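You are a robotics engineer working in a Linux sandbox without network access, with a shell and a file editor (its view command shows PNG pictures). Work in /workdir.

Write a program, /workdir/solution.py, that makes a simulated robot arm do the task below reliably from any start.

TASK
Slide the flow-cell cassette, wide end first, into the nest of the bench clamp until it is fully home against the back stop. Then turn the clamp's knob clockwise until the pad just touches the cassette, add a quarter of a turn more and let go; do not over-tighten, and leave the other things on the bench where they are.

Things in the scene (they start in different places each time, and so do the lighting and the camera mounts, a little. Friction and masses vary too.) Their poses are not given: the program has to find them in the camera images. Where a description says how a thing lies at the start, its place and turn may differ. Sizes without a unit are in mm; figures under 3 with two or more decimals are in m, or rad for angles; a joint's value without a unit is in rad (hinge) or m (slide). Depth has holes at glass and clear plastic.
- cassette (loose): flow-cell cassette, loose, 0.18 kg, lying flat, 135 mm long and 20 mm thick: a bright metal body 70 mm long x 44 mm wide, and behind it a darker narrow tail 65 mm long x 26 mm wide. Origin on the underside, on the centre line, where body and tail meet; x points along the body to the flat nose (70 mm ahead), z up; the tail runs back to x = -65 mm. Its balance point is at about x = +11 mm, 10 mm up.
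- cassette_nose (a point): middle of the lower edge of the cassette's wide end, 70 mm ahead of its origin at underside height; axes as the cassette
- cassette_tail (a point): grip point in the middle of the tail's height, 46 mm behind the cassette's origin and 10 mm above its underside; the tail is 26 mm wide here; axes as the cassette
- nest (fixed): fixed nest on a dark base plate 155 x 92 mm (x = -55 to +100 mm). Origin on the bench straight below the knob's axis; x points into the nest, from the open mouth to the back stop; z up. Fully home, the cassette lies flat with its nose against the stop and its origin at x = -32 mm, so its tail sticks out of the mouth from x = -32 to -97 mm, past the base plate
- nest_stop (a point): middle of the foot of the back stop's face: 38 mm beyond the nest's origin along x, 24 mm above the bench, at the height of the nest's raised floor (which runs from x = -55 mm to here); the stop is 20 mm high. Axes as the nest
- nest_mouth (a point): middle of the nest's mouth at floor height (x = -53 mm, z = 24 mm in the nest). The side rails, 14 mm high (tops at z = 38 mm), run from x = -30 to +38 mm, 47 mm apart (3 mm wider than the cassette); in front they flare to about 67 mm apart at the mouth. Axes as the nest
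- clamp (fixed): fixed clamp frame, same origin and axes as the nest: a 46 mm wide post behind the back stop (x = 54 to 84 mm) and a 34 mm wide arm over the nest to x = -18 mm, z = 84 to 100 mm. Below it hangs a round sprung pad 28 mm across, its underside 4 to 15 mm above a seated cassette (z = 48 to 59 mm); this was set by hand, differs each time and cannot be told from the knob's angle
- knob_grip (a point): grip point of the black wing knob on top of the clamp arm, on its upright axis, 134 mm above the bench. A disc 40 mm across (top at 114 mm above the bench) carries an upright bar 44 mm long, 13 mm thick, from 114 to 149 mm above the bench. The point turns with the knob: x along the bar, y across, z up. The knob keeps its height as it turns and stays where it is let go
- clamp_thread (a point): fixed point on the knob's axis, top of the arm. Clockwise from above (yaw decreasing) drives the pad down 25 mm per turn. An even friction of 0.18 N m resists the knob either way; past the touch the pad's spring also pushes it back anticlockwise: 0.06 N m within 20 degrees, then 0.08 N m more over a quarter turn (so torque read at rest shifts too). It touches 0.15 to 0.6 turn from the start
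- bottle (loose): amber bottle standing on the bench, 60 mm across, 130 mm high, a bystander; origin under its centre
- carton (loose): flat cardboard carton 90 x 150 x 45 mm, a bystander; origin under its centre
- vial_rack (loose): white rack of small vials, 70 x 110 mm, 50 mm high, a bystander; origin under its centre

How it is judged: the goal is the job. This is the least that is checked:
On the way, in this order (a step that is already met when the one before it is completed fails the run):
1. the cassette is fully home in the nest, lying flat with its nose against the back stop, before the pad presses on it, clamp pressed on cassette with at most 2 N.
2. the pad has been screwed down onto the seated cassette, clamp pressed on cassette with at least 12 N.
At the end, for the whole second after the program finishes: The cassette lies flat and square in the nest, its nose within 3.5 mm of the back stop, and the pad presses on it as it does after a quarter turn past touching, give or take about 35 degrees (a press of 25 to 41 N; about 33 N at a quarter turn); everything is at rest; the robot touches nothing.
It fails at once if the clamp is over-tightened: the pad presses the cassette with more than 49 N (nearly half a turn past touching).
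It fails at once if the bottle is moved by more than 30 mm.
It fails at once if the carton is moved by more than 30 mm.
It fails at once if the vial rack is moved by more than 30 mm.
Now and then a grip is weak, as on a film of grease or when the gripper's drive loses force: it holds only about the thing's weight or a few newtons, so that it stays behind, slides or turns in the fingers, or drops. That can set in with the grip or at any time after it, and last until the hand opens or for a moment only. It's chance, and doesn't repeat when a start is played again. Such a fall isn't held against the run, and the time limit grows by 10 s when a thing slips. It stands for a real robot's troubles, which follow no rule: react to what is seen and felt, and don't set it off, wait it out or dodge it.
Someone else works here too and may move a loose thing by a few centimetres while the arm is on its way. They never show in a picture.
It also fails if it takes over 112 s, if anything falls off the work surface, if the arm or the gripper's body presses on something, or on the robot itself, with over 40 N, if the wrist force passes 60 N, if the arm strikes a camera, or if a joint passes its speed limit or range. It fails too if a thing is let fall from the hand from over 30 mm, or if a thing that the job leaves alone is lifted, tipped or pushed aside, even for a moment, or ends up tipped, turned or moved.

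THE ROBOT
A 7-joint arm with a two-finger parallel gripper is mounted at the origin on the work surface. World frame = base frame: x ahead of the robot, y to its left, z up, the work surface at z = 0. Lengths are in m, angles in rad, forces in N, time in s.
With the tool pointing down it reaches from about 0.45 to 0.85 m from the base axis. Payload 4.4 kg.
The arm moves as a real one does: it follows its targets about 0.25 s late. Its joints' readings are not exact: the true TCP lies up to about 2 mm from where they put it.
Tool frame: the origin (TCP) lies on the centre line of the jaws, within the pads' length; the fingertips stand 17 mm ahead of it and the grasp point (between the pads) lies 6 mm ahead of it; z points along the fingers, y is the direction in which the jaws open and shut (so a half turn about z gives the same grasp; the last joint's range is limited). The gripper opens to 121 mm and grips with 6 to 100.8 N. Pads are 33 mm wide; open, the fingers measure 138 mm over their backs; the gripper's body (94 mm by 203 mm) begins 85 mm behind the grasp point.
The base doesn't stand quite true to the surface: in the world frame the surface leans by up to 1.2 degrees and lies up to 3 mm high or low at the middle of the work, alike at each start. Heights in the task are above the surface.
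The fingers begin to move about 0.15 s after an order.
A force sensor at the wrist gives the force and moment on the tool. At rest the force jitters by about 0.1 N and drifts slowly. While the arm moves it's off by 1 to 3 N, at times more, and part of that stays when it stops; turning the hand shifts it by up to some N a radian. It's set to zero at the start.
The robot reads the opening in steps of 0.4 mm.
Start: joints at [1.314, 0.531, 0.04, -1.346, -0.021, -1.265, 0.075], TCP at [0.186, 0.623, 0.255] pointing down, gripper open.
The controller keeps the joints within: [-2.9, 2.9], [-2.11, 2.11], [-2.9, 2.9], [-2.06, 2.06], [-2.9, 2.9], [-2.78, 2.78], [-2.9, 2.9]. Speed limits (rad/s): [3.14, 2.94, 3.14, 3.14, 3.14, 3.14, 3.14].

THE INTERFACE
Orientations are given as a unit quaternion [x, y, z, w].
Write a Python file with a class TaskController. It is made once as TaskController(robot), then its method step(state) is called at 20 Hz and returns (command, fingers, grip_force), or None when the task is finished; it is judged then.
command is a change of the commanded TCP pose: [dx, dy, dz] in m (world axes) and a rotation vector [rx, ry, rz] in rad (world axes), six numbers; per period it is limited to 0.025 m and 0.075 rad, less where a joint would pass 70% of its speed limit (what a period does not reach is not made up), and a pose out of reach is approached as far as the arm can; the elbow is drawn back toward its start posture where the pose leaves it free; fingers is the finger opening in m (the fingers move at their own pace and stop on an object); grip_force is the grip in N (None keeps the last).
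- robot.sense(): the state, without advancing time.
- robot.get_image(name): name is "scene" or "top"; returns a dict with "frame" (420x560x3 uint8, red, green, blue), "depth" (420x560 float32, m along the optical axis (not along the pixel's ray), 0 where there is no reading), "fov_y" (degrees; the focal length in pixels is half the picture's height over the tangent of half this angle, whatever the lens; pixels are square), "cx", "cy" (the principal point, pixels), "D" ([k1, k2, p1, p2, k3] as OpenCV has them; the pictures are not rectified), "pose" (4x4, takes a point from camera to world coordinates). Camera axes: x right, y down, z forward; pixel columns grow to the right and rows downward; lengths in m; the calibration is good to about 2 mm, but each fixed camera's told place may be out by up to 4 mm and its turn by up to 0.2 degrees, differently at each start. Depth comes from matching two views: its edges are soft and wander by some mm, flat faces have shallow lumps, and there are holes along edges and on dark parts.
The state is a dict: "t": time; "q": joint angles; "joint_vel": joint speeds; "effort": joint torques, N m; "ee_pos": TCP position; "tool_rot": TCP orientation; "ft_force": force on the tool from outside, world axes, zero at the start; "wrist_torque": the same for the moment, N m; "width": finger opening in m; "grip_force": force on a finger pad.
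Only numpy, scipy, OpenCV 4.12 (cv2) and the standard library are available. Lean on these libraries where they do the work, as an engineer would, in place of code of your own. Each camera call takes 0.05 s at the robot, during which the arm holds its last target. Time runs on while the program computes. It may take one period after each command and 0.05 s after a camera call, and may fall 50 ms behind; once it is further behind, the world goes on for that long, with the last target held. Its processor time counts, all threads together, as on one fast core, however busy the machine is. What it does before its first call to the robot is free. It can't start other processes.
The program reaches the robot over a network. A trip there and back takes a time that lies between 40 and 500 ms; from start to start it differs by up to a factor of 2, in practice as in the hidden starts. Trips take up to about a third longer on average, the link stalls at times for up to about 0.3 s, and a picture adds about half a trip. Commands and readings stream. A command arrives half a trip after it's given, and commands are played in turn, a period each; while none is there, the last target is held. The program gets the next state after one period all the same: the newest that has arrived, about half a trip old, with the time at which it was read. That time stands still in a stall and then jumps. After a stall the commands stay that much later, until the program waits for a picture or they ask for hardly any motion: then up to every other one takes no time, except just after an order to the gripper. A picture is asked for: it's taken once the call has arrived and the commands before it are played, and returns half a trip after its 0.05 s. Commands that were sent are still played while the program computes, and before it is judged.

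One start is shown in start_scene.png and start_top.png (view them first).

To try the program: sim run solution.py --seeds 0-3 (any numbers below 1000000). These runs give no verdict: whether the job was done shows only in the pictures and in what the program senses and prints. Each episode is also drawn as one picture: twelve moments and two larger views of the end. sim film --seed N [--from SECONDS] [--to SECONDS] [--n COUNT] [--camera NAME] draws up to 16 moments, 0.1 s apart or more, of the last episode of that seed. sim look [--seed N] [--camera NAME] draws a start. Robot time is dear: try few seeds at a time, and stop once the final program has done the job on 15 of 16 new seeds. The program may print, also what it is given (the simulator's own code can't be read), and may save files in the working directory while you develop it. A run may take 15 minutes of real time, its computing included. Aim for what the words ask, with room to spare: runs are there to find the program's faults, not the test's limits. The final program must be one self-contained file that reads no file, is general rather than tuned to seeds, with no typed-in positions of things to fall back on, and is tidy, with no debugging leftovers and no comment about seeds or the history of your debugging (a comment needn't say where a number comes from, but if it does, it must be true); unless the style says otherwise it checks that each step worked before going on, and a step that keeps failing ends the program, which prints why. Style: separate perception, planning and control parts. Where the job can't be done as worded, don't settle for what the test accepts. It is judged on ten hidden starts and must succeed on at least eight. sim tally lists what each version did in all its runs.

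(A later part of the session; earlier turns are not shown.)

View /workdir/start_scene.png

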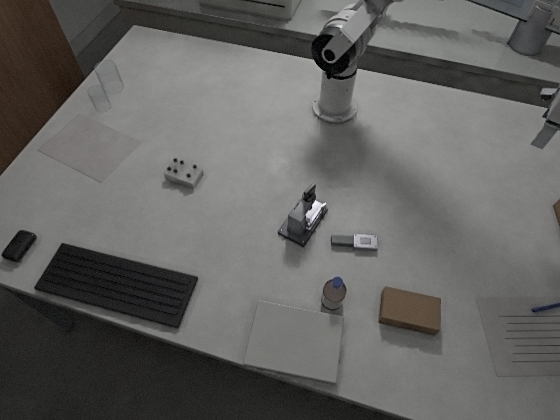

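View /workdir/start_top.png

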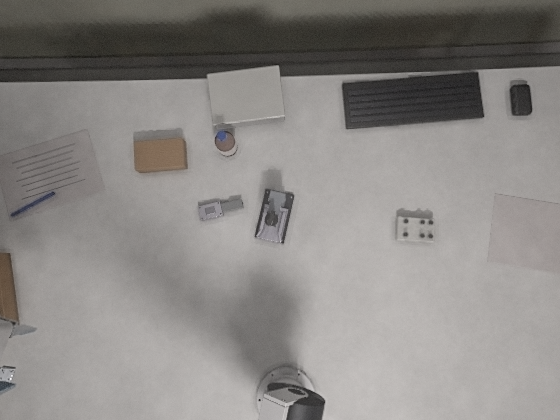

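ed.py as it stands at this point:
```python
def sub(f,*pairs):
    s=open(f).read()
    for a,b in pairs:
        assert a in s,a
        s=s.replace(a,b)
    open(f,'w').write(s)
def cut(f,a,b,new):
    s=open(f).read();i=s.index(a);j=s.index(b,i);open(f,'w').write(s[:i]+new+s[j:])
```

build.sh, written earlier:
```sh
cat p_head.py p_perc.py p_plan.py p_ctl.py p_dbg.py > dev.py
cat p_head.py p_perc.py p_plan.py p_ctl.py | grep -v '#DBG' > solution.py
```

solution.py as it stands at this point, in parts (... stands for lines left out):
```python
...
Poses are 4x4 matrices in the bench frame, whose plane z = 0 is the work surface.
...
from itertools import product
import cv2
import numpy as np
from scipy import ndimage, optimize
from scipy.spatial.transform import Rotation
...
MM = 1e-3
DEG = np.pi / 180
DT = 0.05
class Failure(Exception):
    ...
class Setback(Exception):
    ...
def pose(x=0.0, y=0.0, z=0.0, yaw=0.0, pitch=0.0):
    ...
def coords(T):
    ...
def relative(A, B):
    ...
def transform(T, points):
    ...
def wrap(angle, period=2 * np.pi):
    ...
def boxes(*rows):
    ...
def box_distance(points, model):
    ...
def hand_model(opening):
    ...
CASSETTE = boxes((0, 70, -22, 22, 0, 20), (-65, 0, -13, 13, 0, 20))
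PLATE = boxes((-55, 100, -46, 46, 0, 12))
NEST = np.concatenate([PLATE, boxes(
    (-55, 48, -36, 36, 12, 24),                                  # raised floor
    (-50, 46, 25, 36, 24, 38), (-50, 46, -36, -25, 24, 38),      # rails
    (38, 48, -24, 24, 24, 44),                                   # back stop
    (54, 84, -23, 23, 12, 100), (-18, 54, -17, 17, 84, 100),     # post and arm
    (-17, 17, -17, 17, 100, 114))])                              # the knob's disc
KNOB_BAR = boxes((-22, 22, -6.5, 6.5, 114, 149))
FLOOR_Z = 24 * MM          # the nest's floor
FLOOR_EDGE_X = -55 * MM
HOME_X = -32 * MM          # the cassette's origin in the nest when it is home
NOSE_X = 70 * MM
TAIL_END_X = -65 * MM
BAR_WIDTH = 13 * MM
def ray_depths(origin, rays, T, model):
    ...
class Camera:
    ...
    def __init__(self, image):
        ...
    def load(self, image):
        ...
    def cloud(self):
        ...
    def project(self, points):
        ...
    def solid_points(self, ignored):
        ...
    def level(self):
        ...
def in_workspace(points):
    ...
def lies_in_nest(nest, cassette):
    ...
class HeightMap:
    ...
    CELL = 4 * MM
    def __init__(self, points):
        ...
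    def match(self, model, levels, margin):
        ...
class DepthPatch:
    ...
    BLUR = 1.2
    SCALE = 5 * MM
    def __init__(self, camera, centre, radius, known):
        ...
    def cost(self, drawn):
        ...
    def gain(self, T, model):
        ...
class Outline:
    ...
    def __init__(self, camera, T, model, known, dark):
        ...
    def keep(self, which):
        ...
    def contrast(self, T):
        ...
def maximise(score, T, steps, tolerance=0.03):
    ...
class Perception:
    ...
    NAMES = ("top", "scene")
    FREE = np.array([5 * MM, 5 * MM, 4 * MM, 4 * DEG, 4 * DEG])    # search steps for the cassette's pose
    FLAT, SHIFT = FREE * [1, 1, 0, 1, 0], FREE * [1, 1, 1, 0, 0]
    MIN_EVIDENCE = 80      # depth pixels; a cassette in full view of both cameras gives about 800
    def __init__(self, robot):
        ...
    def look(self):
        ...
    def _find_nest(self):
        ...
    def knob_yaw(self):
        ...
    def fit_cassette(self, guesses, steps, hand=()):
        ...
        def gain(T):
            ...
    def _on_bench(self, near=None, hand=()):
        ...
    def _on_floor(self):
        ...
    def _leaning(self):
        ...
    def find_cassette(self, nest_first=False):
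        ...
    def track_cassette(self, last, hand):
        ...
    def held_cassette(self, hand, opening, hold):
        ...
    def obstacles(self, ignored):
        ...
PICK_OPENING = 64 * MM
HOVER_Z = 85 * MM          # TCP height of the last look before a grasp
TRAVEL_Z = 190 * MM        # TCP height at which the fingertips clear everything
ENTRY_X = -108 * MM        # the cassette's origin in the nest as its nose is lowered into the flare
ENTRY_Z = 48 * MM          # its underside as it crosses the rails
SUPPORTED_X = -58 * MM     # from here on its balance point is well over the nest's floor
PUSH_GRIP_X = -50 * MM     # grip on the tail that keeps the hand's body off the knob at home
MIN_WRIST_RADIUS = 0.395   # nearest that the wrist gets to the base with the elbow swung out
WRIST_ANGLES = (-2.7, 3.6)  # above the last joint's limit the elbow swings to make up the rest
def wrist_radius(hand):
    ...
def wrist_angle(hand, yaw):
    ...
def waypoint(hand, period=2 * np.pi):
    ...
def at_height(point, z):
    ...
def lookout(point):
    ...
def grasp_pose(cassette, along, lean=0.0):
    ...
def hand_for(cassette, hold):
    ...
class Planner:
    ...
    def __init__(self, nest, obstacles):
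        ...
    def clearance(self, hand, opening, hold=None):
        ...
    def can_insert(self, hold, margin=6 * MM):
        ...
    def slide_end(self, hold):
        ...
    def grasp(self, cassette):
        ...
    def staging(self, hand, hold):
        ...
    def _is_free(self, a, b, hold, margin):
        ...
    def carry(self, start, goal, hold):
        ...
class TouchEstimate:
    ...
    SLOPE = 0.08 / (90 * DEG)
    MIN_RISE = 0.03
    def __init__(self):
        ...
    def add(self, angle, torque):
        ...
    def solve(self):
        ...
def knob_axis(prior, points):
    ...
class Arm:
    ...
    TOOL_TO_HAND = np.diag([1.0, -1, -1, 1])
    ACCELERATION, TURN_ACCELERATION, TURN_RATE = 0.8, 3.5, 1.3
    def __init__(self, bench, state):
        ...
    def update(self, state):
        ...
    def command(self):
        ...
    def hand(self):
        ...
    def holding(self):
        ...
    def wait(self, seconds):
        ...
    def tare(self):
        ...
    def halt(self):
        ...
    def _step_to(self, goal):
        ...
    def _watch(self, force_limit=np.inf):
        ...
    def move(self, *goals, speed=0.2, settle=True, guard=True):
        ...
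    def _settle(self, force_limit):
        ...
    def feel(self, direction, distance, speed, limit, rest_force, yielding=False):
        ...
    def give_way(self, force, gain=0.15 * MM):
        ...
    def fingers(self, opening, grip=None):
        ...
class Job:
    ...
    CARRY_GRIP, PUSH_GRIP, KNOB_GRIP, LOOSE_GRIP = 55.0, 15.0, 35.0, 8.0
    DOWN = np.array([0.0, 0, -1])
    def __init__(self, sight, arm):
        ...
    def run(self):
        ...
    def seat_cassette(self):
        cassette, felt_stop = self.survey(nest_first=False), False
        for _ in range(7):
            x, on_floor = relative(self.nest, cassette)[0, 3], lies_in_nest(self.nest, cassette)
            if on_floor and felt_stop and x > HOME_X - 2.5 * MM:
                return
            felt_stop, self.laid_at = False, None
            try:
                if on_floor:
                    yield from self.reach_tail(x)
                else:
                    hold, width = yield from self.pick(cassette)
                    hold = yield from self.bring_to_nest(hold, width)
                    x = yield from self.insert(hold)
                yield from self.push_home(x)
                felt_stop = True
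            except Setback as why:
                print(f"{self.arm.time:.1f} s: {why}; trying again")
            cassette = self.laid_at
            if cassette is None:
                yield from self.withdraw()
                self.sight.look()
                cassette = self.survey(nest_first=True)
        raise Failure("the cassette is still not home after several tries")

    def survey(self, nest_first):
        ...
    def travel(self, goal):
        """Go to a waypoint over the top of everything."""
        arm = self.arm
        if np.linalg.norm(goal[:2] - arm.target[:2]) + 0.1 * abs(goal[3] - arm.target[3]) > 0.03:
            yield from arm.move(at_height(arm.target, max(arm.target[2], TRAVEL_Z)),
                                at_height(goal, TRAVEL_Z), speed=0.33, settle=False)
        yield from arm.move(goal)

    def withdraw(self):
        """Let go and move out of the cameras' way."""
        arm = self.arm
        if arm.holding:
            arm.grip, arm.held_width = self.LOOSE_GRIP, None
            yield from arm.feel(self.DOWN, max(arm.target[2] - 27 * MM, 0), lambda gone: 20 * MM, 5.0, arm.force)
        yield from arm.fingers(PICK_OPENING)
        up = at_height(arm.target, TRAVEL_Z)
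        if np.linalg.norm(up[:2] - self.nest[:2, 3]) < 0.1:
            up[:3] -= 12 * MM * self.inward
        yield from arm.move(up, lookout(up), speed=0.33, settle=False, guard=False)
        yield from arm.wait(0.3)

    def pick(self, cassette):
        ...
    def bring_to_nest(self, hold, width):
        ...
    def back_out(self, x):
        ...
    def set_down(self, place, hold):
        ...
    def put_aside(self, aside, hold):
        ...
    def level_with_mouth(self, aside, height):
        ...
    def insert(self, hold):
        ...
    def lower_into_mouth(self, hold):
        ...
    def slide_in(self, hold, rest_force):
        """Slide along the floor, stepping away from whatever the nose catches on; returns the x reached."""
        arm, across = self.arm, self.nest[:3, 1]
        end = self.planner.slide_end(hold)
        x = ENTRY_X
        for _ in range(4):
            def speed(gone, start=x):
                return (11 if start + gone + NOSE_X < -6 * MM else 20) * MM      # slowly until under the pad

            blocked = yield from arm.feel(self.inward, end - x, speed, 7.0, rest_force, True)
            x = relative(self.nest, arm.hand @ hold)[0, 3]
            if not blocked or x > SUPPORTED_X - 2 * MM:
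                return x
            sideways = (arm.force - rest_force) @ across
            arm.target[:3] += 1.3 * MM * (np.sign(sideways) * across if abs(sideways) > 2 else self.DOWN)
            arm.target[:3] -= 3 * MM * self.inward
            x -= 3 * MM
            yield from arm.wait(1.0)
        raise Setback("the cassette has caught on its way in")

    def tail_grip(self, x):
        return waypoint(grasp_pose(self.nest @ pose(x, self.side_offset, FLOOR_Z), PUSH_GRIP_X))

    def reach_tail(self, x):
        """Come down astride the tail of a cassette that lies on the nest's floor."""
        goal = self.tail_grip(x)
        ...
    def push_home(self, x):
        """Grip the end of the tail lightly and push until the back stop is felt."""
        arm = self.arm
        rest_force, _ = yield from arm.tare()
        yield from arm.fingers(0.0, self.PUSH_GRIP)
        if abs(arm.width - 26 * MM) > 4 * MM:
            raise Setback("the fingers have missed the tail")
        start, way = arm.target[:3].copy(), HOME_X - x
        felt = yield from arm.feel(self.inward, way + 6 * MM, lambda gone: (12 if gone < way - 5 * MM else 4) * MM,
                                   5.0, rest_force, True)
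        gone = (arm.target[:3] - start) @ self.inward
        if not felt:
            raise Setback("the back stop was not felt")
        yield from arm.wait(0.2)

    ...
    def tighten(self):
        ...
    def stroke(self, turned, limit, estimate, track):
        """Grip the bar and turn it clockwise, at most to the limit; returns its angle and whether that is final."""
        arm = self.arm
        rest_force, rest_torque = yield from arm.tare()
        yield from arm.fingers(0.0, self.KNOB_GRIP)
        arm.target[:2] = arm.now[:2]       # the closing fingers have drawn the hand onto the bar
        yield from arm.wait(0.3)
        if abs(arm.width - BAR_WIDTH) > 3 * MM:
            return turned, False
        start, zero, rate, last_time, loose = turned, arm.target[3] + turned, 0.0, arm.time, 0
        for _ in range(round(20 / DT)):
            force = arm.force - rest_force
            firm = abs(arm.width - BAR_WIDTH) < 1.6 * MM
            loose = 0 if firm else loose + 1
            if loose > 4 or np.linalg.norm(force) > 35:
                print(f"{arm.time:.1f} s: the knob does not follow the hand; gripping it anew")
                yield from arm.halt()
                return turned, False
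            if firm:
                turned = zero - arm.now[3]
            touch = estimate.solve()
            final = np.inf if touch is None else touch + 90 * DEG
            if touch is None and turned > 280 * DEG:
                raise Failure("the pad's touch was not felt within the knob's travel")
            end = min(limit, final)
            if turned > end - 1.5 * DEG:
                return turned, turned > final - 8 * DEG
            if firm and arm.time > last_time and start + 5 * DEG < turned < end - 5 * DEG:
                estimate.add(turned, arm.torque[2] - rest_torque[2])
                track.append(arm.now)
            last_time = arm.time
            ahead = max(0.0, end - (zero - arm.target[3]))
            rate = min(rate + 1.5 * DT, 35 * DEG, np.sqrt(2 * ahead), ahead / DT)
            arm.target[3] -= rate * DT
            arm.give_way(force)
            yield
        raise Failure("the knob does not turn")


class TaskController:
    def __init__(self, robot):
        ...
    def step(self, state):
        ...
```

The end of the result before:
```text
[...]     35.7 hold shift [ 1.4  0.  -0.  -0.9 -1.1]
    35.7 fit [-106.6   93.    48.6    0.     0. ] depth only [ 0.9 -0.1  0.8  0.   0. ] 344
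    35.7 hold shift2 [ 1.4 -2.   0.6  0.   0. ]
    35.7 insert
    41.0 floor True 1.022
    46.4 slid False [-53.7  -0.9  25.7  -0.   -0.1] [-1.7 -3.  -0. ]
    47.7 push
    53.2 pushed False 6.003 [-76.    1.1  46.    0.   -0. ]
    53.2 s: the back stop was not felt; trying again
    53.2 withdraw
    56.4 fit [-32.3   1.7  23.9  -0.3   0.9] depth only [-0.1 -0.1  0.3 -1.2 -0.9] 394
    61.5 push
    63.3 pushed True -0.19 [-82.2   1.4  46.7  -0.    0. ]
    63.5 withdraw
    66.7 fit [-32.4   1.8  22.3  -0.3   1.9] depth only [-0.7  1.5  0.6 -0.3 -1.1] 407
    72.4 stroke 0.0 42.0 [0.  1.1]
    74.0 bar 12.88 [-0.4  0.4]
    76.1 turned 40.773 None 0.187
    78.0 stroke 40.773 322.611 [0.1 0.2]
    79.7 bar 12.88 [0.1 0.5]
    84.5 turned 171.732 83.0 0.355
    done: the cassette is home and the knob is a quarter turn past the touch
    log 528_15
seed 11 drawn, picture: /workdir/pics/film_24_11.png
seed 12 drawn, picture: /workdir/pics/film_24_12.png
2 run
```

```bash
cd /workdir; python3 pl.py 528_15 40 66
```

View /workdir/a.png

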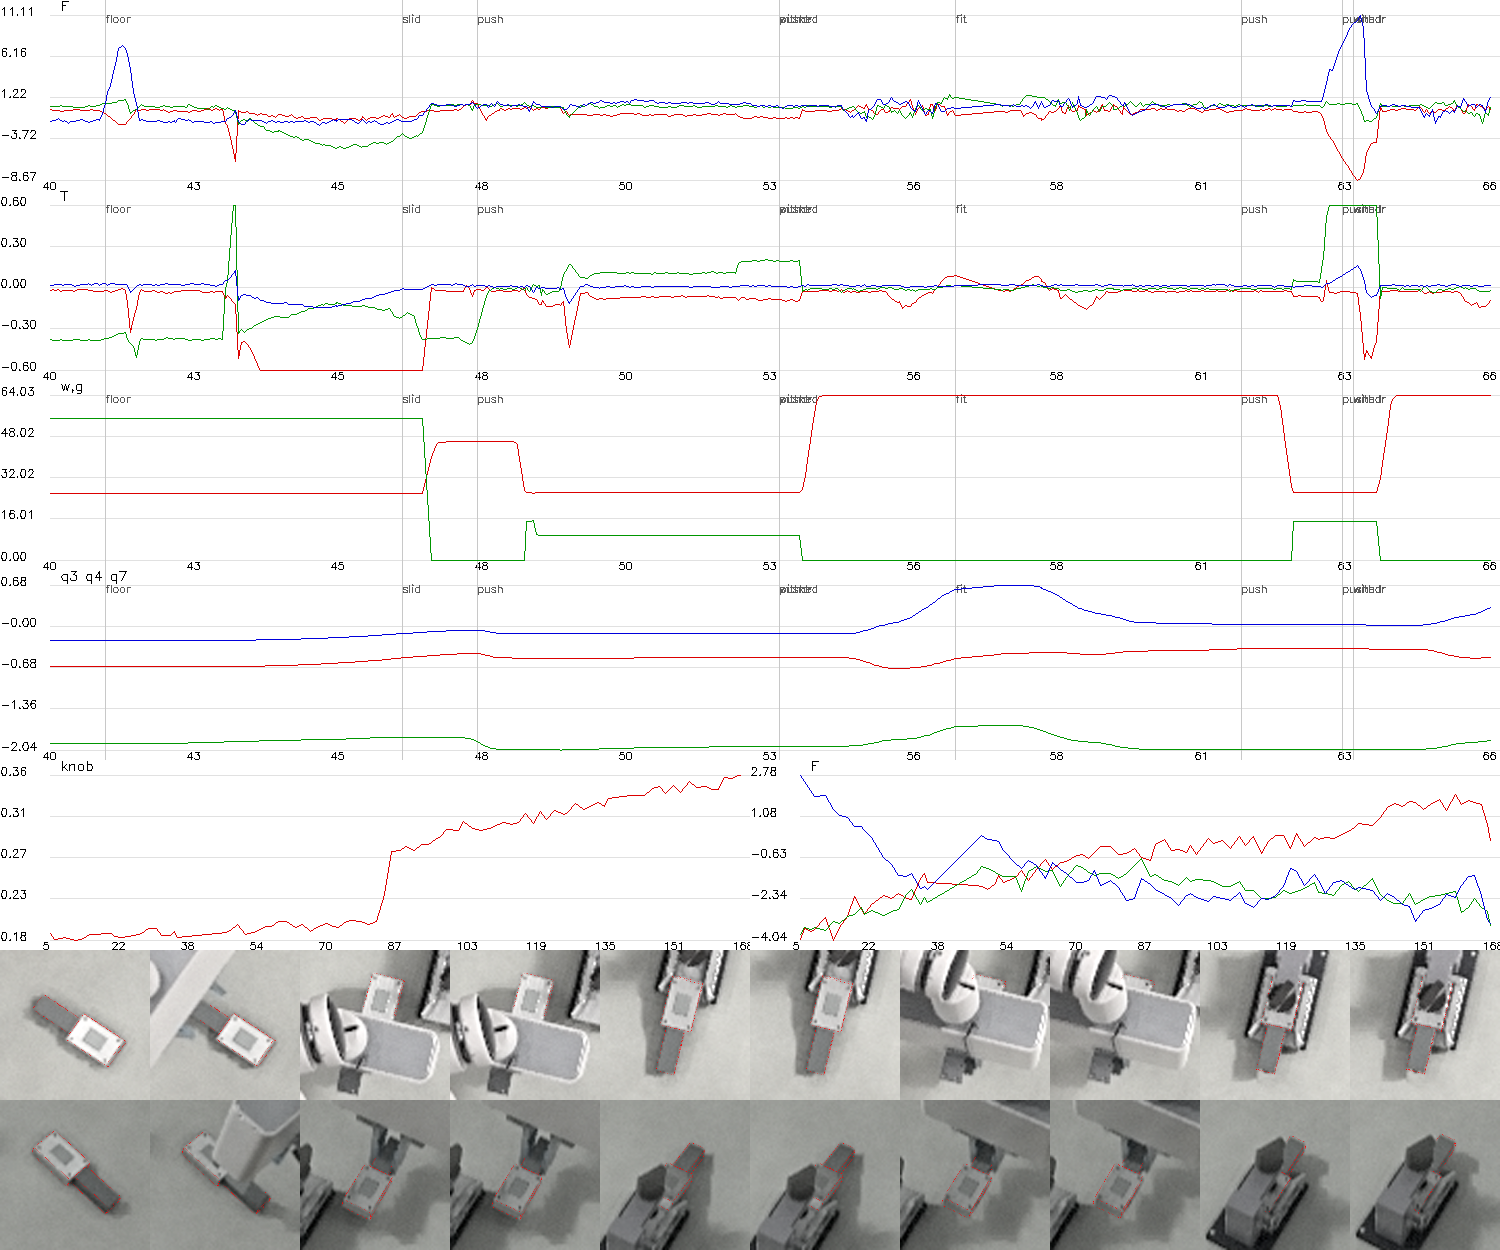

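```bash
cd /workdir; python3 - <<'E'
from ed import *
sub('p_ctl.py',
('''            sideways = (arm.force - rest_force) @ across
            arm.target[:3] += 1.3 * MM * (np.sign(sideways) * across if abs(sideways) > 2 else self.DOWN)
            arm.target[:3] -= 3 * MM * self.inward
''','''            arm.target[:3] += 1.3 * MM * self.way_round(arm.force - rest_force) - 3 * MM * self.inward
'''),
("arm, across = self.arm, self.nest[:3, 1]","arm = self.arm"),
('''    def tail_grip(''','''    def way_round(self, force):
        """Which way to step from a catch: away from a rail felt at the side or at a corner, else under the pad."""
        across = self.nest[:3, 1]
        sideways = force @ across
        if abs(sideways) > 2:
            return np.sign(sideways) * across
        moment = self.arm.torque[2] - 0.1 * sideways       # about the nose, some 0.1 m ahead of the hand
        return -np.sign(moment) * across if abs(moment) > 0.07 else self.DOWN

    def tail_grip('''),
('''HOME_X - 2.5 * MM:
''','''HOME_X - 2.5 * MM:
                print(f"{self.arm.time:.1f} s: back stop felt; cassette seen {(HOME_X - x) / MM:.1f} mm from home")
'''),
('''                return turned, turned > final - 8 * DEG
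''','''                done = turned > final - 8 * DEG
                if done:
                    print(f"{arm.time:.1f} s: touch felt at {touch / DEG:.0f} deg, knob left at {turned / DEG:.0f} deg")
                return turned, done
'''),
('''        start, way = arm.target[:3].copy(), HOME_X - x
''','''        way = HOME_X - x
        start = arm.target[:3].copy() #DBG
'''),("@ self.inward\n        dbg('pushed'","@ self.inward #DBG\n        dbg('pushed'"),
)
E
sh build.sh; cat solution.py; awk 'length>120' solution.py
```

```bash
cd /workdir; sim run dev.py --seeds 13-16 | grep -v 'nest score\| path \| match \| fit \| same '
```

```text
"""Slide the flow-cell cassette into the bench clamp and tighten the clamp's knob.

Three parts: perception (fits box models to the two cameras' pictures), planning
(collision-free grasps and paths) and control (arm skills and the task sequence).
Poses are 4x4 matrices in the bench frame, whose plane z = 0 is the work surface.
"""
from itertools import product

import cv2
import numpy as np
from scipy import ndimage, optimize
from scipy.spatial.transform import Rotation

cv2.setNumThreads(1)

MM = 1e-3
DEG = np.pi / 180
DT = 0.05


class Failure(Exception):
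    """A step has failed for good; the message says why."""


class Setback(Exception):
    """A step has gone wrong in a way that another try may mend."""


def pose(x=0.0, y=0.0, z=0.0, yaw=0.0, pitch=0.0):
    """Pose from a position, a heading and a pitch (positive is nose down)."""
    c, s, cp, sp = np.cos(yaw), np.sin(yaw), np.cos(pitch), np.sin(pitch)
    return np.array([[c * cp, -s, c * sp, x], [s * cp, c, s * sp, y], [-sp, 0, cp, z], [0, 0, 0, 1.0]])


def coords(T):
    """The inverse of pose(): x, y, z, yaw, pitch."""
    return np.array([*T[:3, 3], np.arctan2(T[1, 0], T[0, 0]), -np.arcsin(np.clip(T[2, 0], -1, 1))])


def relative(A, B):
    """Pose B in the frame A."""
    return np.linalg.inv(A) @ B


def transform(T, points):
    return points @ T[:3, :3].T + T[:3, 3]


def wrap(angle, period=2 * np.pi):
    return (angle + period / 2) % period - period / 2


def boxes(*rows):
    """Boxes as (low corner, high corner) from rows x0, x1, y0, y1, z0, z1 in mm."""
    return np.array(rows, float).reshape(-1, 3, 2).transpose(0, 2, 1) * MM


def box_distance(points, model):
    """Distance of each point from the model, negative inside it."""
    gaps = np.maximum(model[:, None, 0] - points, points - model[:, None, 1])
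    return (np.linalg.norm(np.maximum(gaps, 0), axis=2) + np.minimum(gaps.max(2), 0)).min(0)


def hand_model(opening):
    """Fingers, body and rear bracket; the hand frame has its origin at the TCP, z up the hand, y across the jaws."""
    back = opening / MM / 2 + 10
    return boxes((-16.5, 16.5, -back, back, -17, 79), (-47, 36, -101.5, 101.5, 79, 220),
                 (-68, -47, -22, 22, 79, 140))


CASSETTE = boxes((0, 70, -22, 22, 0, 20), (-65, 0, -13, 13, 0, 20))
PLATE = boxes((-55, 100, -46, 46, 0, 12))
NEST = np.concatenate([PLATE, boxes(
    (-55, 48, -36, 36, 12, 24),                                  # raised floor
    (-50, 46, 25, 36, 24, 38), (-50, 46, -36, -25, 24, 38),      # rails
    (38, 48, -24, 24, 24, 44),                                   # back stop
    (54, 84, -23, 23, 12, 100), (-18, 54, -17, 17, 84, 100),     # post and arm
    (-17, 17, -17, 17, 100, 114))])                              # the knob's disc
KNOB_BAR = boxes((-22, 22, -6.5, 6.5, 114, 149))
FLOOR_Z = 24 * MM          # the nest's floor
FLOOR_EDGE_X = -55 * MM
HOME_X = -32 * MM          # the cassette's origin in the nest when it is home
NOSE_X = 70 * MM
TAIL_END_X = -65 * MM
BAR_WIDTH = 13 * MM


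# ----------------------------------------------------------------------------- perception

def ray_depths(origin, rays, T, model):
    """Multiple of each ray at which it first meets the model at pose T (inf for a miss)."""
    start = T[:3, :3].T @ (origin - T[:3, 3])
    inverse = 1 / (T[:3, :3].T @ rays.T + 1e-12)
    nearest = np.full(len(rays), np.inf)
    for low, high in model:
        a, b = (low - start)[:, None] * inverse, (high - start)[:, None] * inverse
        enter, leave = np.minimum(a, b).max(0), np.maximum(a, b).min(0)
        nearest = np.where(enter <= leave, np.minimum(nearest, enter), nearest)
    return nearest


class Camera:
    """A fixed camera, its pose in the bench frame and its latest picture."""

    def __init__(self, image):
        rows, cols = image["depth"].shape
        focal = rows / 2 / np.tan(image["fov_y"] * DEG / 2)
        self.K = np.array([[focal, 0, image["cx"]], [0, focal, image["cy"]], [0, 0, 1]])
        self.D = np.asarray(image["D"], float)
        self.pose = np.array(image["pose"], float)
        pixels = np.dstack(np.meshgrid(np.arange(cols), np.arange(rows))).astype(float)
        ideal = cv2.undistortPoints(pixels.reshape(-1, 1, 2), self.K, self.D).reshape(rows, cols, 2)
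        self.rays = np.dstack([ideal, np.ones((rows, cols))])
        self.load(image)

    def load(self, image):
        self.depth = image["depth"]
        grey = cv2.GaussianBlur(np.log(image["frame"].mean(2, dtype=np.float32) + 20), (0, 0), 0.6)
        self.gradient = np.gradient(grey)[::-1]

    def cloud(self):
        seen = self.depth > 0
        return transform(self.pose, self.rays[seen] * self.depth[seen][:, None])

    def project(self, points):
        local = (points - self.pose[:3, 3]) @ self.pose[:3, :3]
        return cv2.projectPoints(local, np.zeros(3), np.zeros(3), self.K, self.D)[0][:, 0]

    def solid_points(self, ignored):
        """Points on things standing on the bench, without the arm and the ignored models."""
        depth = cv2.medianBlur(self.depth, 3)
        points = transform(self.pose, self.rays * depth[..., None])
        hidden = ((depth > 0) & (points[..., 2] > 0.165)).astype(np.uint8)
        for T, model in ignored:
            for box in model:
                corners = self.project(transform(T, np.array(list(product(*box.T)))))
                cv2.fillConvexPoly(hidden, cv2.convexHull(corners.round().astype(np.int32)), 1)
        smooth = cv2.morphologyEx(depth, cv2.MORPH_GRADIENT, np.ones((3, 3))) < 25 * MM
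        clear = cv2.dilate(hidden, np.ones((9, 9))) == 0
        points = points[clear & smooth & (depth > 0) & (points[..., 2] > 14 * MM)]
        return points[in_workspace(points)]

    def level(self):
        """Fit the work surface and refer the pose to it; returns the surface's pose as told."""
        points = self.cloud()[::3]
        points = points[in_workspace(points) & (abs(points[:, 2]) < 30 * MM)]
        middle = points.mean(0)
        A = np.c_[points[:, :2] - middle[:2], np.ones(len(points))]
        flat = np.ones(len(points), bool)
        for limit in (12 * MM, 8 * MM, 7 * MM, 7 * MM):
            plane = np.linalg.lstsq(A[flat], points[flat, 2], rcond=None)[0]
            flat = abs(A @ plane - points[:, 2]) < limit
        surface = np.eye(4)
        surface[:3, :3] = Rotation.from_rotvec([plane[1], -plane[0], 0]).as_matrix()
        surface[:3, 3] = [*middle[:2], plane[2]] - surface[:3, :3] @ [*middle[:2], 0]
        self.pose = relative(surface, self.pose)
        return surface


def in_workspace(points):
    reach = np.hypot(points[:, 0], points[:, 1])
    return (points[:, 0] > 0.2) & (reach > 0.3) & (reach < 0.92)


def lies_in_nest(nest, cassette):
    """Whether the cassette lies flat on the nest's floor between the rails."""
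    x, y, z, yaw, pitch = coords(relative(nest, cassette))
    return x > -70 * MM and abs(y) < 6 * MM and abs(z - FLOOR_Z) < 5 * MM and max(abs(yaw), abs(pitch)) < 5 * DEG


class HeightMap:
    """Heights above the bench on a grid, for finding things roughly."""
    CELL = 4 * MM

    def __init__(self, points):
        points = points[in_workspace(points) & (abs(points[:, 2] - 0.07) < 0.1)]
        self.corner = points[:, :2].min(0)
        cells = ((points[:, :2] - self.corner) / self.CELL).astype(int)
        shape = cells.max(0) + 1
        index = np.ravel_multi_index(cells.T, shape)
        count = np.bincount(index, minlength=shape.prod()).reshape(shape)
        total = np.bincount(index, points[:, 2], shape.prod()).reshape(shape)
        self.seen = count > 0
        self.height = total / np.maximum(count, 1)

    def match(self, model, levels, margin):
        """Best flat pose of the model, and its score up to 1, by agreement of height classes."""
        half = int(np.ceil((np.linalg.norm(model[..., :2], axis=-1).max() + margin) / self.CELL))
        grid = (np.mgrid[-half:half + 1, -half:half + 1].reshape(2, -1).T) * self.CELL
        classes = np.digitize(self.height, levels)
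        votes = [((classes == k) & self.seen).astype(np.float32) for k in range(len(levels) + 1)]
        best = (-1.0, None)
        for yaw in np.arange(0, 360, 12) * DEG:
            local = grid @ pose(yaw=yaw)[:2, :2]
            gap = np.maximum(model[:, None, 0, :2] - local, local - model[:, None, 1, :2]).max(2)
            wanted = np.digitize(np.where(gap < 0, model[:, None, 1, 2], 0).max(0), levels)
            near = gap.min(0) < margin
            score = 1.0
            for k in np.unique(wanted[near]):
                kernel = (near & (wanted == k)).reshape(2 * half + 1, -1).astype(np.float32)
                share = cv2.filter2D(votes[k], -1, kernel / kernel.sum(), borderType=cv2.BORDER_CONSTANT)
                score = score * (share if k else share ** 2)     # bare bench all round tells it from a larger thing
            if score.max() > best[0]:
                cell = np.unravel_index(score.argmax(), score.shape)
                best = (score.max(), pose(*(self.corner + (np.array(cell) + 0.5) * self.CELL), 0, yaw))
        return best[1], best[0]


class DepthPatch:
    """The depth pixels round a place, compared with a model drawn among known things."""
    BLUR = 1.2
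    SCALE = 5 * MM

    def __init__(self, camera, centre, radius, known):
        self.origin = camera.pose[:3, 3]
        middle = camera.project(centre[None])[0]
        half = camera.K[0, 0] * radius / np.linalg.norm(centre - self.origin)
        (u0, v0), (u1, v1) = (np.clip(middle + d, 0, camera.depth.shape[::-1]).astype(int) for d in (-half, half))
        self.depth = camera.depth[v0:v1, u0:u1].astype(float)
        self.rays = camera.rays[v0:v1, u0:u1].reshape(-1, 3) @ camera.pose[:3, :3].T
        self.background = -self.origin[2] / self.rays[:, 2]
        for T, model in known:
            self.background = np.minimum(self.background, ray_depths(self.origin, self.rays, T, model))
        self.empty_cost = self.cost(self.background)

    def cost(self, drawn):
        drawn = cv2.GaussianBlur(drawn.reshape(self.depth.shape), (0, 0), self.BLUR)
        error = ((drawn - self.depth)[self.depth > 0] / self.SCALE) ** 2
        return (error / (error + 2)).sum()

    def gain(self, T, model):
        """How many pixels, about, are explained better with the model than without."""
        return self.empty_cost - self.cost(np.minimum(self.background, ray_depths(self.origin, self.rays, T, model)))


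class Outline:
    """Points on a model's visible edges, scored by the picture's contrast across them.

    For a dark thing only the silhouette counts, and only where it is darker inside than outside.
    """

    def __init__(self, camera, T, model, known, dark):
        self.camera, self.dark = camera, dark
        eye = transform(np.linalg.inv(T), camera.pose[:3, 3])
        points, along, outward = [], [], []
        for box in model:
            for axis in range(3):
                i, j = (axis + 1) % 3, (axis + 2) % 3
                for si, sj in np.ndindex(2, 2):
                    out = np.zeros(3)
                    out[[i, j]] = 2 * si - 1, 2 * sj - 1
                    faces_seen = sum((eye[k] - box[side, k]) * out[k] > 0 for k, side in ((i, si), (j, sj)))
                    if faces_seen == 0 or (faces_seen == 2 and dark):
                        continue
                    for s in np.arange(box[0, axis] + 3 * MM, box[1, axis] - 2 * MM, 2 * MM):
                        point = np.zeros(3)
                        point[[axis, i, j]] = s, box[si, i], box[sj, j]
                        points.append(point)
                        along.append(np.eye(3)[axis])
                        outward.append(out)
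        points, along, outward = map(np.array, (points, along, outward))
        rays = transform(T, points + 0.5 * MM * outward) - camera.pose[:3, 3]
        visible = np.all([ray_depths(camera.pose[:3, 3], rays, *thing) > 0.998
                          for thing in [(T, model), *known]], 0)
        pixels = camera.project(transform(T, points))
        depth = ndimage.map_coordinates(camera.depth, pixels.T[::-1], order=0)
        visible &= (depth == 0) | (depth > rays @ camera.pose[:3, 2] - 60 * MM)
        tangent = camera.project(transform(T, points + MM * along)) - pixels
        normal = tangent[:, ::-1] * [1, -1] / np.linalg.norm(tangent, axis=1, keepdims=True)
        normal *= np.sign((normal * (camera.project(transform(T, points + MM * outward)) - pixels)).sum(1))[:, None]
        self.points, self.normal = points, normal
        self.keep(visible)

    def keep(self, which):
        self.points, self.normal = self.points[which], self.normal[which]

    def contrast(self, T):
        if not len(self.points):
            return 0.0
        at = self.camera.project(transform(T, self.points)).T[::-1]
        step = sum(ndimage.map_coordinates(g, at, order=1) * n for g, n in zip(self.camera.gradient, self.normal.T))
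        return np.tanh((step if self.dark else abs(step)) / 0.25).sum()


def maximise(score, T, steps, tolerance=0.03):
    """Pose near T with the best score; steps gives the search scale of each of coords(T), 0 to fix it."""
    start, steps = coords(T), np.array(steps)
    basis = np.diag(steps)[steps > 0]
    count = len(basis)
    result = optimize.minimize(
        lambda p: -score(pose(*(start + p @ basis))), np.zeros(count), method="Nelder-Mead",
        options={"initial_simplex": np.vstack([np.zeros(count), np.eye(count)]) - 1 / (count + 1),
                 "xatol": tolerance, "fatol": np.inf, "maxfev": 60 * count})
    return pose(*(start + result.x @ basis)), -result.fun


class Perception:
    """Finds the nest once, and after that the cassette, the knob and the obstacles."""
    NAMES = ("top", "scene")
    FREE = np.array([5 * MM, 5 * MM, 4 * MM, 4 * DEG, 4 * DEG])    # search steps for the cassette's pose
    FLAT, SHIFT = FREE * [1, 1, 0, 1, 0], FREE * [1, 1, 1, 0, 0]
    MIN_EVIDENCE = 80      # depth pixels; a cassette in full view of both cameras gives about 800

    def __init__(self, robot):
        self.robot = robot
        self.cameras = [Camera(robot.get_image(name)) for name in self.NAMES]
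        surfaces = [camera.level() for camera in self.cameras]
        self.bench = np.mean(surfaces, 0)
        self.bench[:3, :3] = Rotation.from_matrix([s[:3, :3] for s in surfaces]).mean().as_matrix()
        height = transform(self.bench, np.array([0.6, 0, 0]))[2]
        self.bench[2, 3] += np.clip(height, -3 * MM, 3 * MM) - height    # it is known to lie within 3 mm
        self.nest = self._find_nest()
        self.known = [(self.nest, NEST)]
        self.known.append((pose(*self.nest[:3, 3], self.knob_yaw()), KNOB_BAR))

    def look(self):
        for name, camera in zip(self.NAMES, self.cameras):
            camera.load(self.robot.get_image(name))

    def _find_nest(self):
        """Fit the nest in each camera, then shift the cameras so that they agree on it."""
        rough, score = HeightMap(self.cameras[0].cloud()).match(NEST, [6 * MM, 65 * MM], 12 * MM)
< truncated lines 323-792 >
...       if on_floor:
                    yield from self.reach_tail(x)
                else:
                    hold, width = yield from self.pick(cassette)
                    hold = yield from self.bring_to_nest(hold, width)
                    x = yield from self.insert(hold)
                yield from self.push_home(x)
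                felt_stop = True
            except Setback as why:
                print(f"{self.arm.time:.1f} s: {why}; trying again")
            cassette = self.laid_at
            if cassette is None:
                yield from self.withdraw()
                self.sight.look()
                cassette = self.survey(nest_first=True)
        raise Failure("the cassette is still not home after several tries")

    def survey(self, nest_first):
        cassette = self.sight.find_cassette(nest_first)
        hand = (self.arm.hand, hand_model(self.arm.width))
        self.planner = Planner(self.nest, self.sight.obstacles([(cassette, CASSETTE), hand]))
        return cassette

    def travel(self, goal):
        """Go to a waypoint over the top of everything."""
        arm = self.arm
        if np.linalg.norm(goal[:2] - arm.target[:2]) + 0.1 * abs(goal[3] - arm.target[3]) > 0.03:
            yield from arm.move(at_height(arm.target, max(arm.target[2], TRAVEL_Z)),
                                at_height(goal, TRAVEL_Z), speed=0.33, settle=False)
        yield from arm.move(goal)

    def withdraw(self):
        """Let go and move out of the cameras' way."""
        arm = self.arm
        if arm.holding:
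            arm.grip, arm.held_width = self.LOOSE_GRIP, None
            yield from arm.feel(self.DOWN, max(arm.target[2] - 27 * MM, 0), lambda gone: 20 * MM, 5.0, arm.force)
        yield from arm.fingers(PICK_OPENING)
        up = at_height(arm.target, TRAVEL_Z)
        if np.linalg.norm(up[:2] - self.nest[:2, 3]) < 0.1:
            up[:3] -= 12 * MM * self.inward
        yield from arm.move(up, lookout(up), speed=0.33, settle=False, guard=False)
        yield from arm.wait(0.3)

    def pick(self, cassette):
        """Grip the cassette; returns its pose in the hand and the width of the grip."""
        arm = self.arm
        hand, arm.opening = self.planner.grasp(cassette)
        for _ in range(3):
            goal = waypoint(hand)
            yield from self.travel(at_height(goal, max(HOVER_Z, goal[2] + 40 * MM)))
            if cassette[2, 3] > 0:
                break
            self.sight.look()
            above = (arm.hand, hand_model(arm.opening)[1:])
            cassette = self.sight.track_cassette(cassette, above)
            seen = self.sight.obstacles([(cassette, CASSETTE), (arm.hand, hand_model(arm.opening))])
            self.planner = Planner(self.nest, np.vstack([self.planner.obstacles, seen]))
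            hand, arm.opening = self.planner.grasp(cassette)
            goal = waypoint(hand)
            if np.linalg.norm(goal[:2] - arm.target[:2]) < 12 * MM and abs(goal[3:] - arm.target[3:]).max() < 0.15:
                break
        else:
            raise Setback("the cassette does not stay put")
        rest_force = arm.force
        yield from arm.move(at_height(goal, goal[2] + 22 * MM), speed=0.1, settle=False)
        if (yield from arm.feel(self.DOWN, 22 * MM, lambda gone: 11 * MM, 4.0, rest_force)):
            if arm.now[2] > goal[2] + 7 * MM:
                raise Setback("a finger has come down on something")
            yield from arm.move(at_height(arm.now, arm.now[2] + 2 * MM), guard=False)
        yield from arm.wait(0.2)
        width = 44 * MM if arm.opening > PICK_OPENING else 26 * MM
        opening = arm.opening
        yield from arm.fingers(0.0, self.CARRY_GRIP)
        if arm.pad_force < self.CARRY_GRIP / 2:
            print(f"{arm.time:.1f} s: the grip is weak; gripping anew")
            yield from arm.fingers(opening)
            yield from arm.fingers(0.0)
        if abs(arm.width - width) > 3 * MM:
            raise Setback("the fingers have no firm grip on the cassette")
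        arm.held_width = width
        return relative(arm.hand, cassette), width

    def bring_to_nest(self, hold, width):
        """Carry the cassette to the staging place and return its pose in the hand as seen there."""
        arm, planner = self.arm, self.planner
        x, y, z = relative(self.nest, arm.hand @ hold)[:3, 3]
        if z > 5 * MM:
            yield from self.back_out(x)
        place = planner.staging(arm.hand, hold)
        usable = width < 30 * MM and planner.can_insert(hold, 3 * MM)
        goal = waypoint(hand_for(pose(z=ENTRY_Z if usable else 22 * MM) @ place, hold))
        path = planner.carry(arm.target, goal, hold)
        yield from arm.move(*path)
        if usable:
            self.sight.look()
            seen = self.sight.held_cassette(arm.hand, arm.width, hold)
            if seen is not None and planner.can_insert(seen, 0):
                return seen
        yield from self.set_down(place, hold)
        raise Setback("the cassette has shifted in the fingers" if usable else "this grip does not suit the nest")

    def back_out(self, x):
        """Draw a cassette that leans in the mouth out from under the pad and lift it over the rails."""
        out = self.arm.target.copy()
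        out[:3] -= max(0, x - ENTRY_X - 10 * MM) * self.inward
        out[2] += 2 * MM
        yield from self.arm.move(out, at_height(out, out[2] + 30 * MM), speed=0.05, settle=False)

    def set_down(self, place, hold):
        """Lay the cassette on the bench, held loosely so that it can swing flat, and rise."""
        arm = self.arm
        goal = waypoint(hand_for(place, hold))
        arm.grip = self.LOOSE_GRIP
        rest_force = arm.force
        yield from arm.move(at_height(goal, goal[2] + 12 * MM), speed=0.05, settle=False, guard=False)
        yield from arm.feel(self.DOWN, 12 * MM, lambda gone: 12 * MM, 6.0, rest_force)
        yield from arm.fingers(arm.width + 38 * MM)
        yield from arm.move(at_height(goal, HOVER_Z), settle=False, guard=False)
        self.laid_at = place

    def put_aside(self, aside, hold):
        """Take the cassette back from the mouth to the staging waypoint and lay it down there."""
        height = max(aside[2], self.arm.target[2])
        yield from self.arm.move(at_height(self.arm.target, height), self.level_with_mouth(aside, height),
                                 at_height(aside, height), speed=0.08, settle=False, guard=False)
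        place = pose(*aside) @ hold
        yield from self.set_down(pose(*place[:2, 3], 0, coords(place)[3]), hold)

    def level_with_mouth(self, aside, height):
        """The staging waypoint, drawn back far enough for the nose to pass in front of the pad."""
        point = at_height(aside, height)
        point[:3] -= max(0, relative(self.nest, pose(*aside))[0, 3] + 110 * MM) * self.inward
        return point

    def insert(self, hold):
        """Lower the nose into the flare and slide in until the floor carries the cassette; returns its x."""
        arm = self.arm
        aside = arm.target.copy()
        try:
            rest_force = yield from self.lower_into_mouth(hold)
            x = yield from self.slide_in(hold, rest_force)
        except Setback:
            if arm.holding:
                yield from self.back_out(relative(self.nest, arm.hand @ hold)[0, 3])
                yield from self.put_aside(aside, hold)
            raise
        self.side_offset = relative(self.nest, arm.hand)[1, 3]
        yield from arm.fingers(46 * MM)
        yield from arm.move(self.tail_grip(x), speed=0.08, settle=False)
        yield from arm.wait(0.3)
        return x

    def lower_into_mouth(self, hold):
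        """Cross the rails and feel for the floor with the nose; returns the force read in free air."""
        arm = self.arm
        entry = waypoint(hand_for(self.nest @ pose(ENTRY_X, 0, FLOOR_Z), hold))
        height = entry[2] + ENTRY_Z - FLOOR_Z
        yield from arm.move(self.level_with_mouth(arm.target, height), at_height(entry, height),
                            speed=0.08, settle=False)
        yield from arm.wait(0.2)
        yield from arm.move(at_height(entry, entry[2] + 4 * MM), speed=0.04)
        rest_force, _ = yield from arm.tare()
        touched = yield from arm.feel(self.DOWN, 8 * MM, lambda gone: 4 * MM, 0.9, rest_force)
        arm.target[2] = (arm.target[2] if touched else entry[2]) + 0.6 * MM
        yield from arm.wait(0.8)
        return rest_force

    def slide_in(self, hold, rest_force):
        """Slide along the floor, stepping away from whatever the nose catches on; returns the x reached."""
        arm = self.arm
        end = self.planner.slide_end(hold)
        x = ENTRY_X
        for _ in range(4):
            def speed(gone, start=x):
                return (11 if start + gone + NOSE_X < -6 * MM else 20) * MM      # slowly until under the pad

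            blocked = yield from arm.feel(self.inward, end - x, speed, 7.0, rest_force, True)
            x = relative(self.nest, arm.hand @ hold)[0, 3]
            if not blocked or x > SUPPORTED_X - 2 * MM:
                return x
            arm.target[:3] += 1.3 * MM * self.way_round(arm.force - rest_force) - 3 * MM * self.inward
            x -= 3 * MM
            yield from arm.wait(1.0)
        raise Setback("the cassette has caught on its way in")

    def way_round(self, force):
        """Which way to step from a catch: away from a rail felt at the side or at a corner, else under the pad."""
        across = self.nest[:3, 1]
        sideways = force @ across
        if abs(sideways) > 2:
            return np.sign(sideways) * across
        moment = self.arm.torque[2] - 0.1 * sideways       # about the nose, some 0.1 m ahead of the hand
        return -np.sign(moment) * across if abs(moment) > 0.07 else self.DOWN

    def tail_grip(self, x):
        return waypoint(grasp_pose(self.nest @ pose(x, self.side_offset, FLOOR_Z), PUSH_GRIP_X))

    def reach_tail(self, x):
        """Come down astride the tail of a cassette that lies on the nest's floor."""
        goal = self.tail_grip(x)
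        behind = goal.copy()
        behind[:3] -= 8 * MM * self.inward
        self.arm.opening = PICK_OPENING
        yield from self.travel(at_height(behind, goal[2] + 25 * MM))
        yield from self.arm.move(goal, speed=0.03)

    def push_home(self, x):
        """Grip the end of the tail lightly and push until the back stop is felt."""
        arm = self.arm
        rest_force, _ = yield from arm.tare()
        yield from arm.fingers(0.0, self.PUSH_GRIP)
        if abs(arm.width - 26 * MM) > 4 * MM:
            raise Setback("the fingers have missed the tail")
        way = HOME_X - x
        felt = yield from arm.feel(self.inward, way + 6 * MM, lambda gone: (12 if gone < way - 5 * MM else 4) * MM,
                                   5.0, rest_force, True)
        if not felt:
            raise Setback("the back stop was not felt")
        yield from arm.wait(0.2)

    # ---- the knob

    def tighten(self):
        """Turn the knob in strokes until it is a quarter turn past the touch, then let go."""
        arm, estimate = self.arm, TouchEstimate()
        axis = transform(self.nest, np.array([0, self.side_offset, 0]))[:2]
        first_yaw, turned, track, slips = self.sight.knob_yaw(), 0.0, [], 0
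        for _ in range(10):
            goal = waypoint(pose(*axis, 140 * MM, first_yaw - turned), np.pi)
            if arm.target[2] > goal[2] + 20 * MM:
                yield from self.travel(at_height(goal, TRAVEL_Z - 15 * MM))
            yield from arm.move(goal, speed=0.05)
            room = 3.2 - wrist_angle(arm.hand, goal[3])
            limit = 42 * DEG if turned < 20 * DEG else turned + room
            turned, done = yield from self.stroke(turned, limit, estimate, track)
            yield from arm.fingers(PICK_OPENING + 6 * MM)
            if done:
                yield from arm.move(at_height(arm.target, TRAVEL_Z), guard=False)
                return
            if track:
                axis = knob_axis(axis, track)
        raise Failure("the knob keeps slipping in the fingers")

    def stroke(self, turned, limit, estimate, track):
        """Grip the bar and turn it clockwise, at most to the limit; returns its angle and whether that is final."""
        arm = self.arm
        rest_force, rest_torque = yield from arm.tare()
        yield from arm.fingers(0.0, self.KNOB_GRIP)
        arm.target[:2] = arm.now[:2]       # the closing fingers have drawn the hand onto the bar
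        yield from arm.wait(0.3)
        if abs(arm.width - BAR_WIDTH) > 3 * MM:
            return turned, False
        start, zero, rate, last_time, loose = turned, arm.target[3] + turned, 0.0, arm.time, 0
        for _ in range(round(20 / DT)):
            force = arm.force - rest_force
            firm = abs(arm.width - BAR_WIDTH) < 1.6 * MM
            loose = 0 if firm else loose + 1
            if loose > 4 or np.linalg.norm(force) > 35:
                print(f"{arm.time:.1f} s: the knob does not follow the hand; gripping it anew")
                yield from arm.halt()
                return turned, False
            if firm:
                turned = zero - arm.now[3]
            touch = estimate.solve()
            final = np.inf if touch is None else touch + 90 * DEG
            if touch is None and turned > 280 * DEG:
                raise Failure("the pad's touch was not felt within the knob's travel")
            end = min(limit, final)
            if turned > end - 1.5 * DEG:
                done = turned > final - 8 * DEG
                if done:
                    print(f"{arm.time:.1f} s: touch felt at {touch / DEG:.0f} deg, knob left at {turned / DEG:.0f} deg")
                return turned, done
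            if firm and arm.time > last_time and start + 5 * DEG < turned < end - 5 * DEG:
                estimate.add(turned, arm.torque[2] - rest_torque[2])
                track.append(arm.now)
            last_time = arm.time
            ahead = max(0.0, end - (zero - arm.target[3]))
            rate = min(rate + 1.5 * DT, 35 * DEG, np.sqrt(2 * ahead), ahead / DT)
            arm.target[3] -= rate * DT
            arm.give_way(force)
            yield
        raise Failure("the knob does not turn")


class TaskController:
    def __init__(self, robot):
        self.robot = robot
        self.arm = self.steps = None

    def step(self, state):
        try:
            if self.steps is None:
                sight = Perception(self.robot)
                self.arm = Arm(sight.bench, state)
                self.steps = Job(sight, self.arm).run()
            self.arm.update(state)
            next(self.steps)
            return self.arm.command()
        except StopIteration:
            print("done: the cassette is home and the knob is a quarter turn past the touch")
        except (Failure, Setback) as why:
            print(f"stopped: {why}")
        return None
```

```text
seed 13: ran (60.09 s, 1.25 s of it while the program computed)
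  peaks (forces smoothed over 0.04 s; joint_speed as a share of its limit): {'wrist_N': 12.7, 'joint_speed': 0.38}; upsets: ['cassette was moved 32 mm at 3.2 s']
  printed:
    0.0 nest [ 607.6 -165.6    0.    -9.3    0. ] [ 5.6  2.6  0.  -0.3  0. ]
    0.0 pick
    5.0 MOVED [-23.9 -19.    0.    1.6  -0. ]
    8.7 grasp [-28.   0.  22.   0.  -0.] room 0.1 q7 0.178
    13.9 bring
    16.9 hold shift [-2.9  1.7 -1.7 -3.9 -2.3]
    16.9 hold shift2 [-2.8 -1.9 -0.5 -0.  -0. ]
    16.9 insert
    22.6 floor True -0.358
    28.3 slid False [-51.9   0.3  24.3  -0.   -0.1] [-0.3 -0.1  0. ]
    29.7 push
    34.0 pushed True -0.081 [-82.1   2.5  46.6  -0.    0.1]
    34.2 withdraw
    37.4 s: back stop felt; cassette seen -0.7 mm from home
    42.0 stroke 0.0 42.0 [0.  2.2]
    43.6 bar 12.88 [0.1 1.8]
    45.7 turned 40.717 None 0.186
    50.3 stroke 40.717 348.47 [2.  1.2]
    51.9 bar 12.88 [2.5 1.8]
    56.3 turned 162.506 74.0 0.331
    56.3 s: touch felt at 74 deg, knob left at 163 deg
    done: the cassette is home and the knob is a quarter turn past the touch
    log 607_-165
seed 14: ran (90.89 s, 1.66 s of it while the program computed)
  peaks (forces smoothed over 0.04 s; joint_speed as a share of its limit): {'wrist_N': 12.67, 'joint_speed': 0.44}
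  printed:
    0.0 nest [568.6 -62.6   0.   14.6   0. ] [-3.1 -0.2  0.   0.3  0. ]
    0.0 pick
    5.2 grasp [-28.   0.  22.   0.  -0.] room 0.044 q7 0.976
    10.2 bring
    13.2 hold shift [ 0.7  2.1 -1.5  0.4 -0.4]
    13.2 hold shift2 [-1.3  2.4 -0.1 -0.  -0. ]
    13.2 insert
    18.6 floor True 0.791
    24.2 slid False [-49.7   0.3  25.4  -0.   -0.1] [-0.  -0.1 -0.4]
    25.5 push
    29.1 pushed True -1.281 [-83.3  -1.8  46.6   0.    0. ]
    29.3 withdraw
    32.4 pick
    36.7 grasp [-45.9   0.   23.5  -0.   -0.9] room 0.006 q7 -0.616
    40.6 bring
    42.0 s: the cassette has slipped out of the fingers; trying again
    42.0 withdraw
    50.6 push
    53.0 pushed False 6.001 [-76.   -2.1  46.   -0.   -0. ]
    53.0 s: the back stop was not felt; trying again
    53.0 withdraw
    61.5 push
    63.2 pushed True 2.184 [-79.8  -1.8  46.7  -0.   -0. ]
    63.5 withdraw
    66.5 s: back stop felt; cassette seen -2.8 mm from home
    70.9 stroke 0.0 42.0 [ 0.  -2.1]
    72.4 bar 12.88 [ 0.  -2.5]
    74.5 turned 40.789 None 0.174
    78.9 stroke 40.789 369.833 [ 1.9 -2.9]
    80.6 bar 12.88 [ 2.2 -2.5]
    86.7 turned 215.579 127.0 0.338
    86.7 s: touch felt at 127 deg, knob left at 216 deg
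    done: the cassette is home and the knob is a quarter turn past the touch
    log 568_-62
seed 15: ran (53.18 s, 1.18 s of it while the program computed)
  peaks (forces smoothed over 0.04 s; joint_speed as a share of its limit): {'wrist_N': 11.24, 'joint_speed': 0.47}
  printed:
    0.0 nest [ 580.9 -140.     0.   -18.1    0. ] [ 3.6  3.1  0.  -0.9  0. ]
    0.0 pick
    5.4 grasp [-28.   0.  22.  -0.  -0.] room 0.1 q7 1.945
    10.6 bring
    13.4 hold shift [-1.7  0.5  0.6  1.5 -0.6]
    13.4 hold shift2 [-1.5  1.1  1.3  0.  -0. ]
    13.4 insert
    17.8 floor True 2.705
    23.1 slid False [-51.9   0.4  27.3  -0.   -0.1] [-0.1  0.2  0.1]
    24.3 push
    29.0 pushed True 2.104 [-79.9  -0.4  46.7  -0.    0. ]
    29.2 withdraw
    32.2 s: back stop felt; cassette seen -0.6 mm from home
    37.9 stroke 0.0 42.0 [ 0.  -0.8]
    39.5 bar 12.88 [1.7 2.1]
    41.6 turned 40.505 None 0.186
    43.4 stroke 40.505 334.799 [3.9 1.4]
    45.0 bar 12.88 [4.  1.7]
    49.4 turned 160.858 72.0 0.333
    49.4 s: touch felt at 72 deg, knob left at 161 deg
    done: the cassette is home and the knob is a quarter turn past the touch
    log 580_-140
seed 16: ran (72.3 s, 1.58 s of it while the program computed)
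  peaks (forces smoothed over 0.04 s; joint_speed as a share of its limit): {'wrist_N': 14.54, 'joint_speed': 0.38}; upsets: ['cassette was moved 20 mm at 3.3 s']
  printed:
    0.0 nest [547.9 -17.2   0.   -6.2   0. ] [-0.4 -7.   0.  -0.4  0. ]
    0.0 pick
    5.3 MOVED [-15.1 -15.4   0.   -2.   -0. ]
    9.0 grasp [25.  0. 22. -0. -0.] room 0.016 q7 -1.66
    14.2 bring
    17.3 set down
    20.4 s: this grip does not suit the nest; trying again
    20.4 pick
    23.3 grasp [-28.   0.  22.  -0.  -0.] room 0.092 q7 -0.201
    28.3 bring
    29.5 hold shift [-3.2 -0.2 -0.3  0.2  2.1]
    29.5 hold shift2 [-2.5 -0.2 -1.9  0.  -0. ]
    29.5 insert
    35.3 floor True -1.083
    41.0 slid False [-49.8   0.3  23.6  -0.   -0.1] [ 0.3  0.  -0.2]
    42.4 push
    46.2 pushed True -1.454 [-83.5   0.8  46.5   0.    0.1]
    46.4 withdraw
    49.6 s: back stop felt; cassette seen -0.8 mm from home
    53.9 stroke 0.0 42.0 [0.  0.5]
    55.4 bar 12.88 [0.5 1.1]
    57.5 turned 40.928 None 0.198
    61.9 stroke 40.928 350.063 [2.4 0.9]
    63.5 bar 12.88 [2.7 1.5]
    68.8 turned 195.753 107.0 0.32
    68.8 s: touch felt at 107 deg, knob left at 196 deg
    done: the cassette is home and the knob is a quarter turn past the touch
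    log 547_-17
seed 13 drawn, picture: /workdir/pics/film_28_13.png
seed 14 drawn, picture: /workdir/pics/film_28_14.png
seed 15 drawn, picture: /workdir/pics/film_28_15.png
seed 16 drawn, picture: /workdir/pics/film_28_16.png
4 run
```

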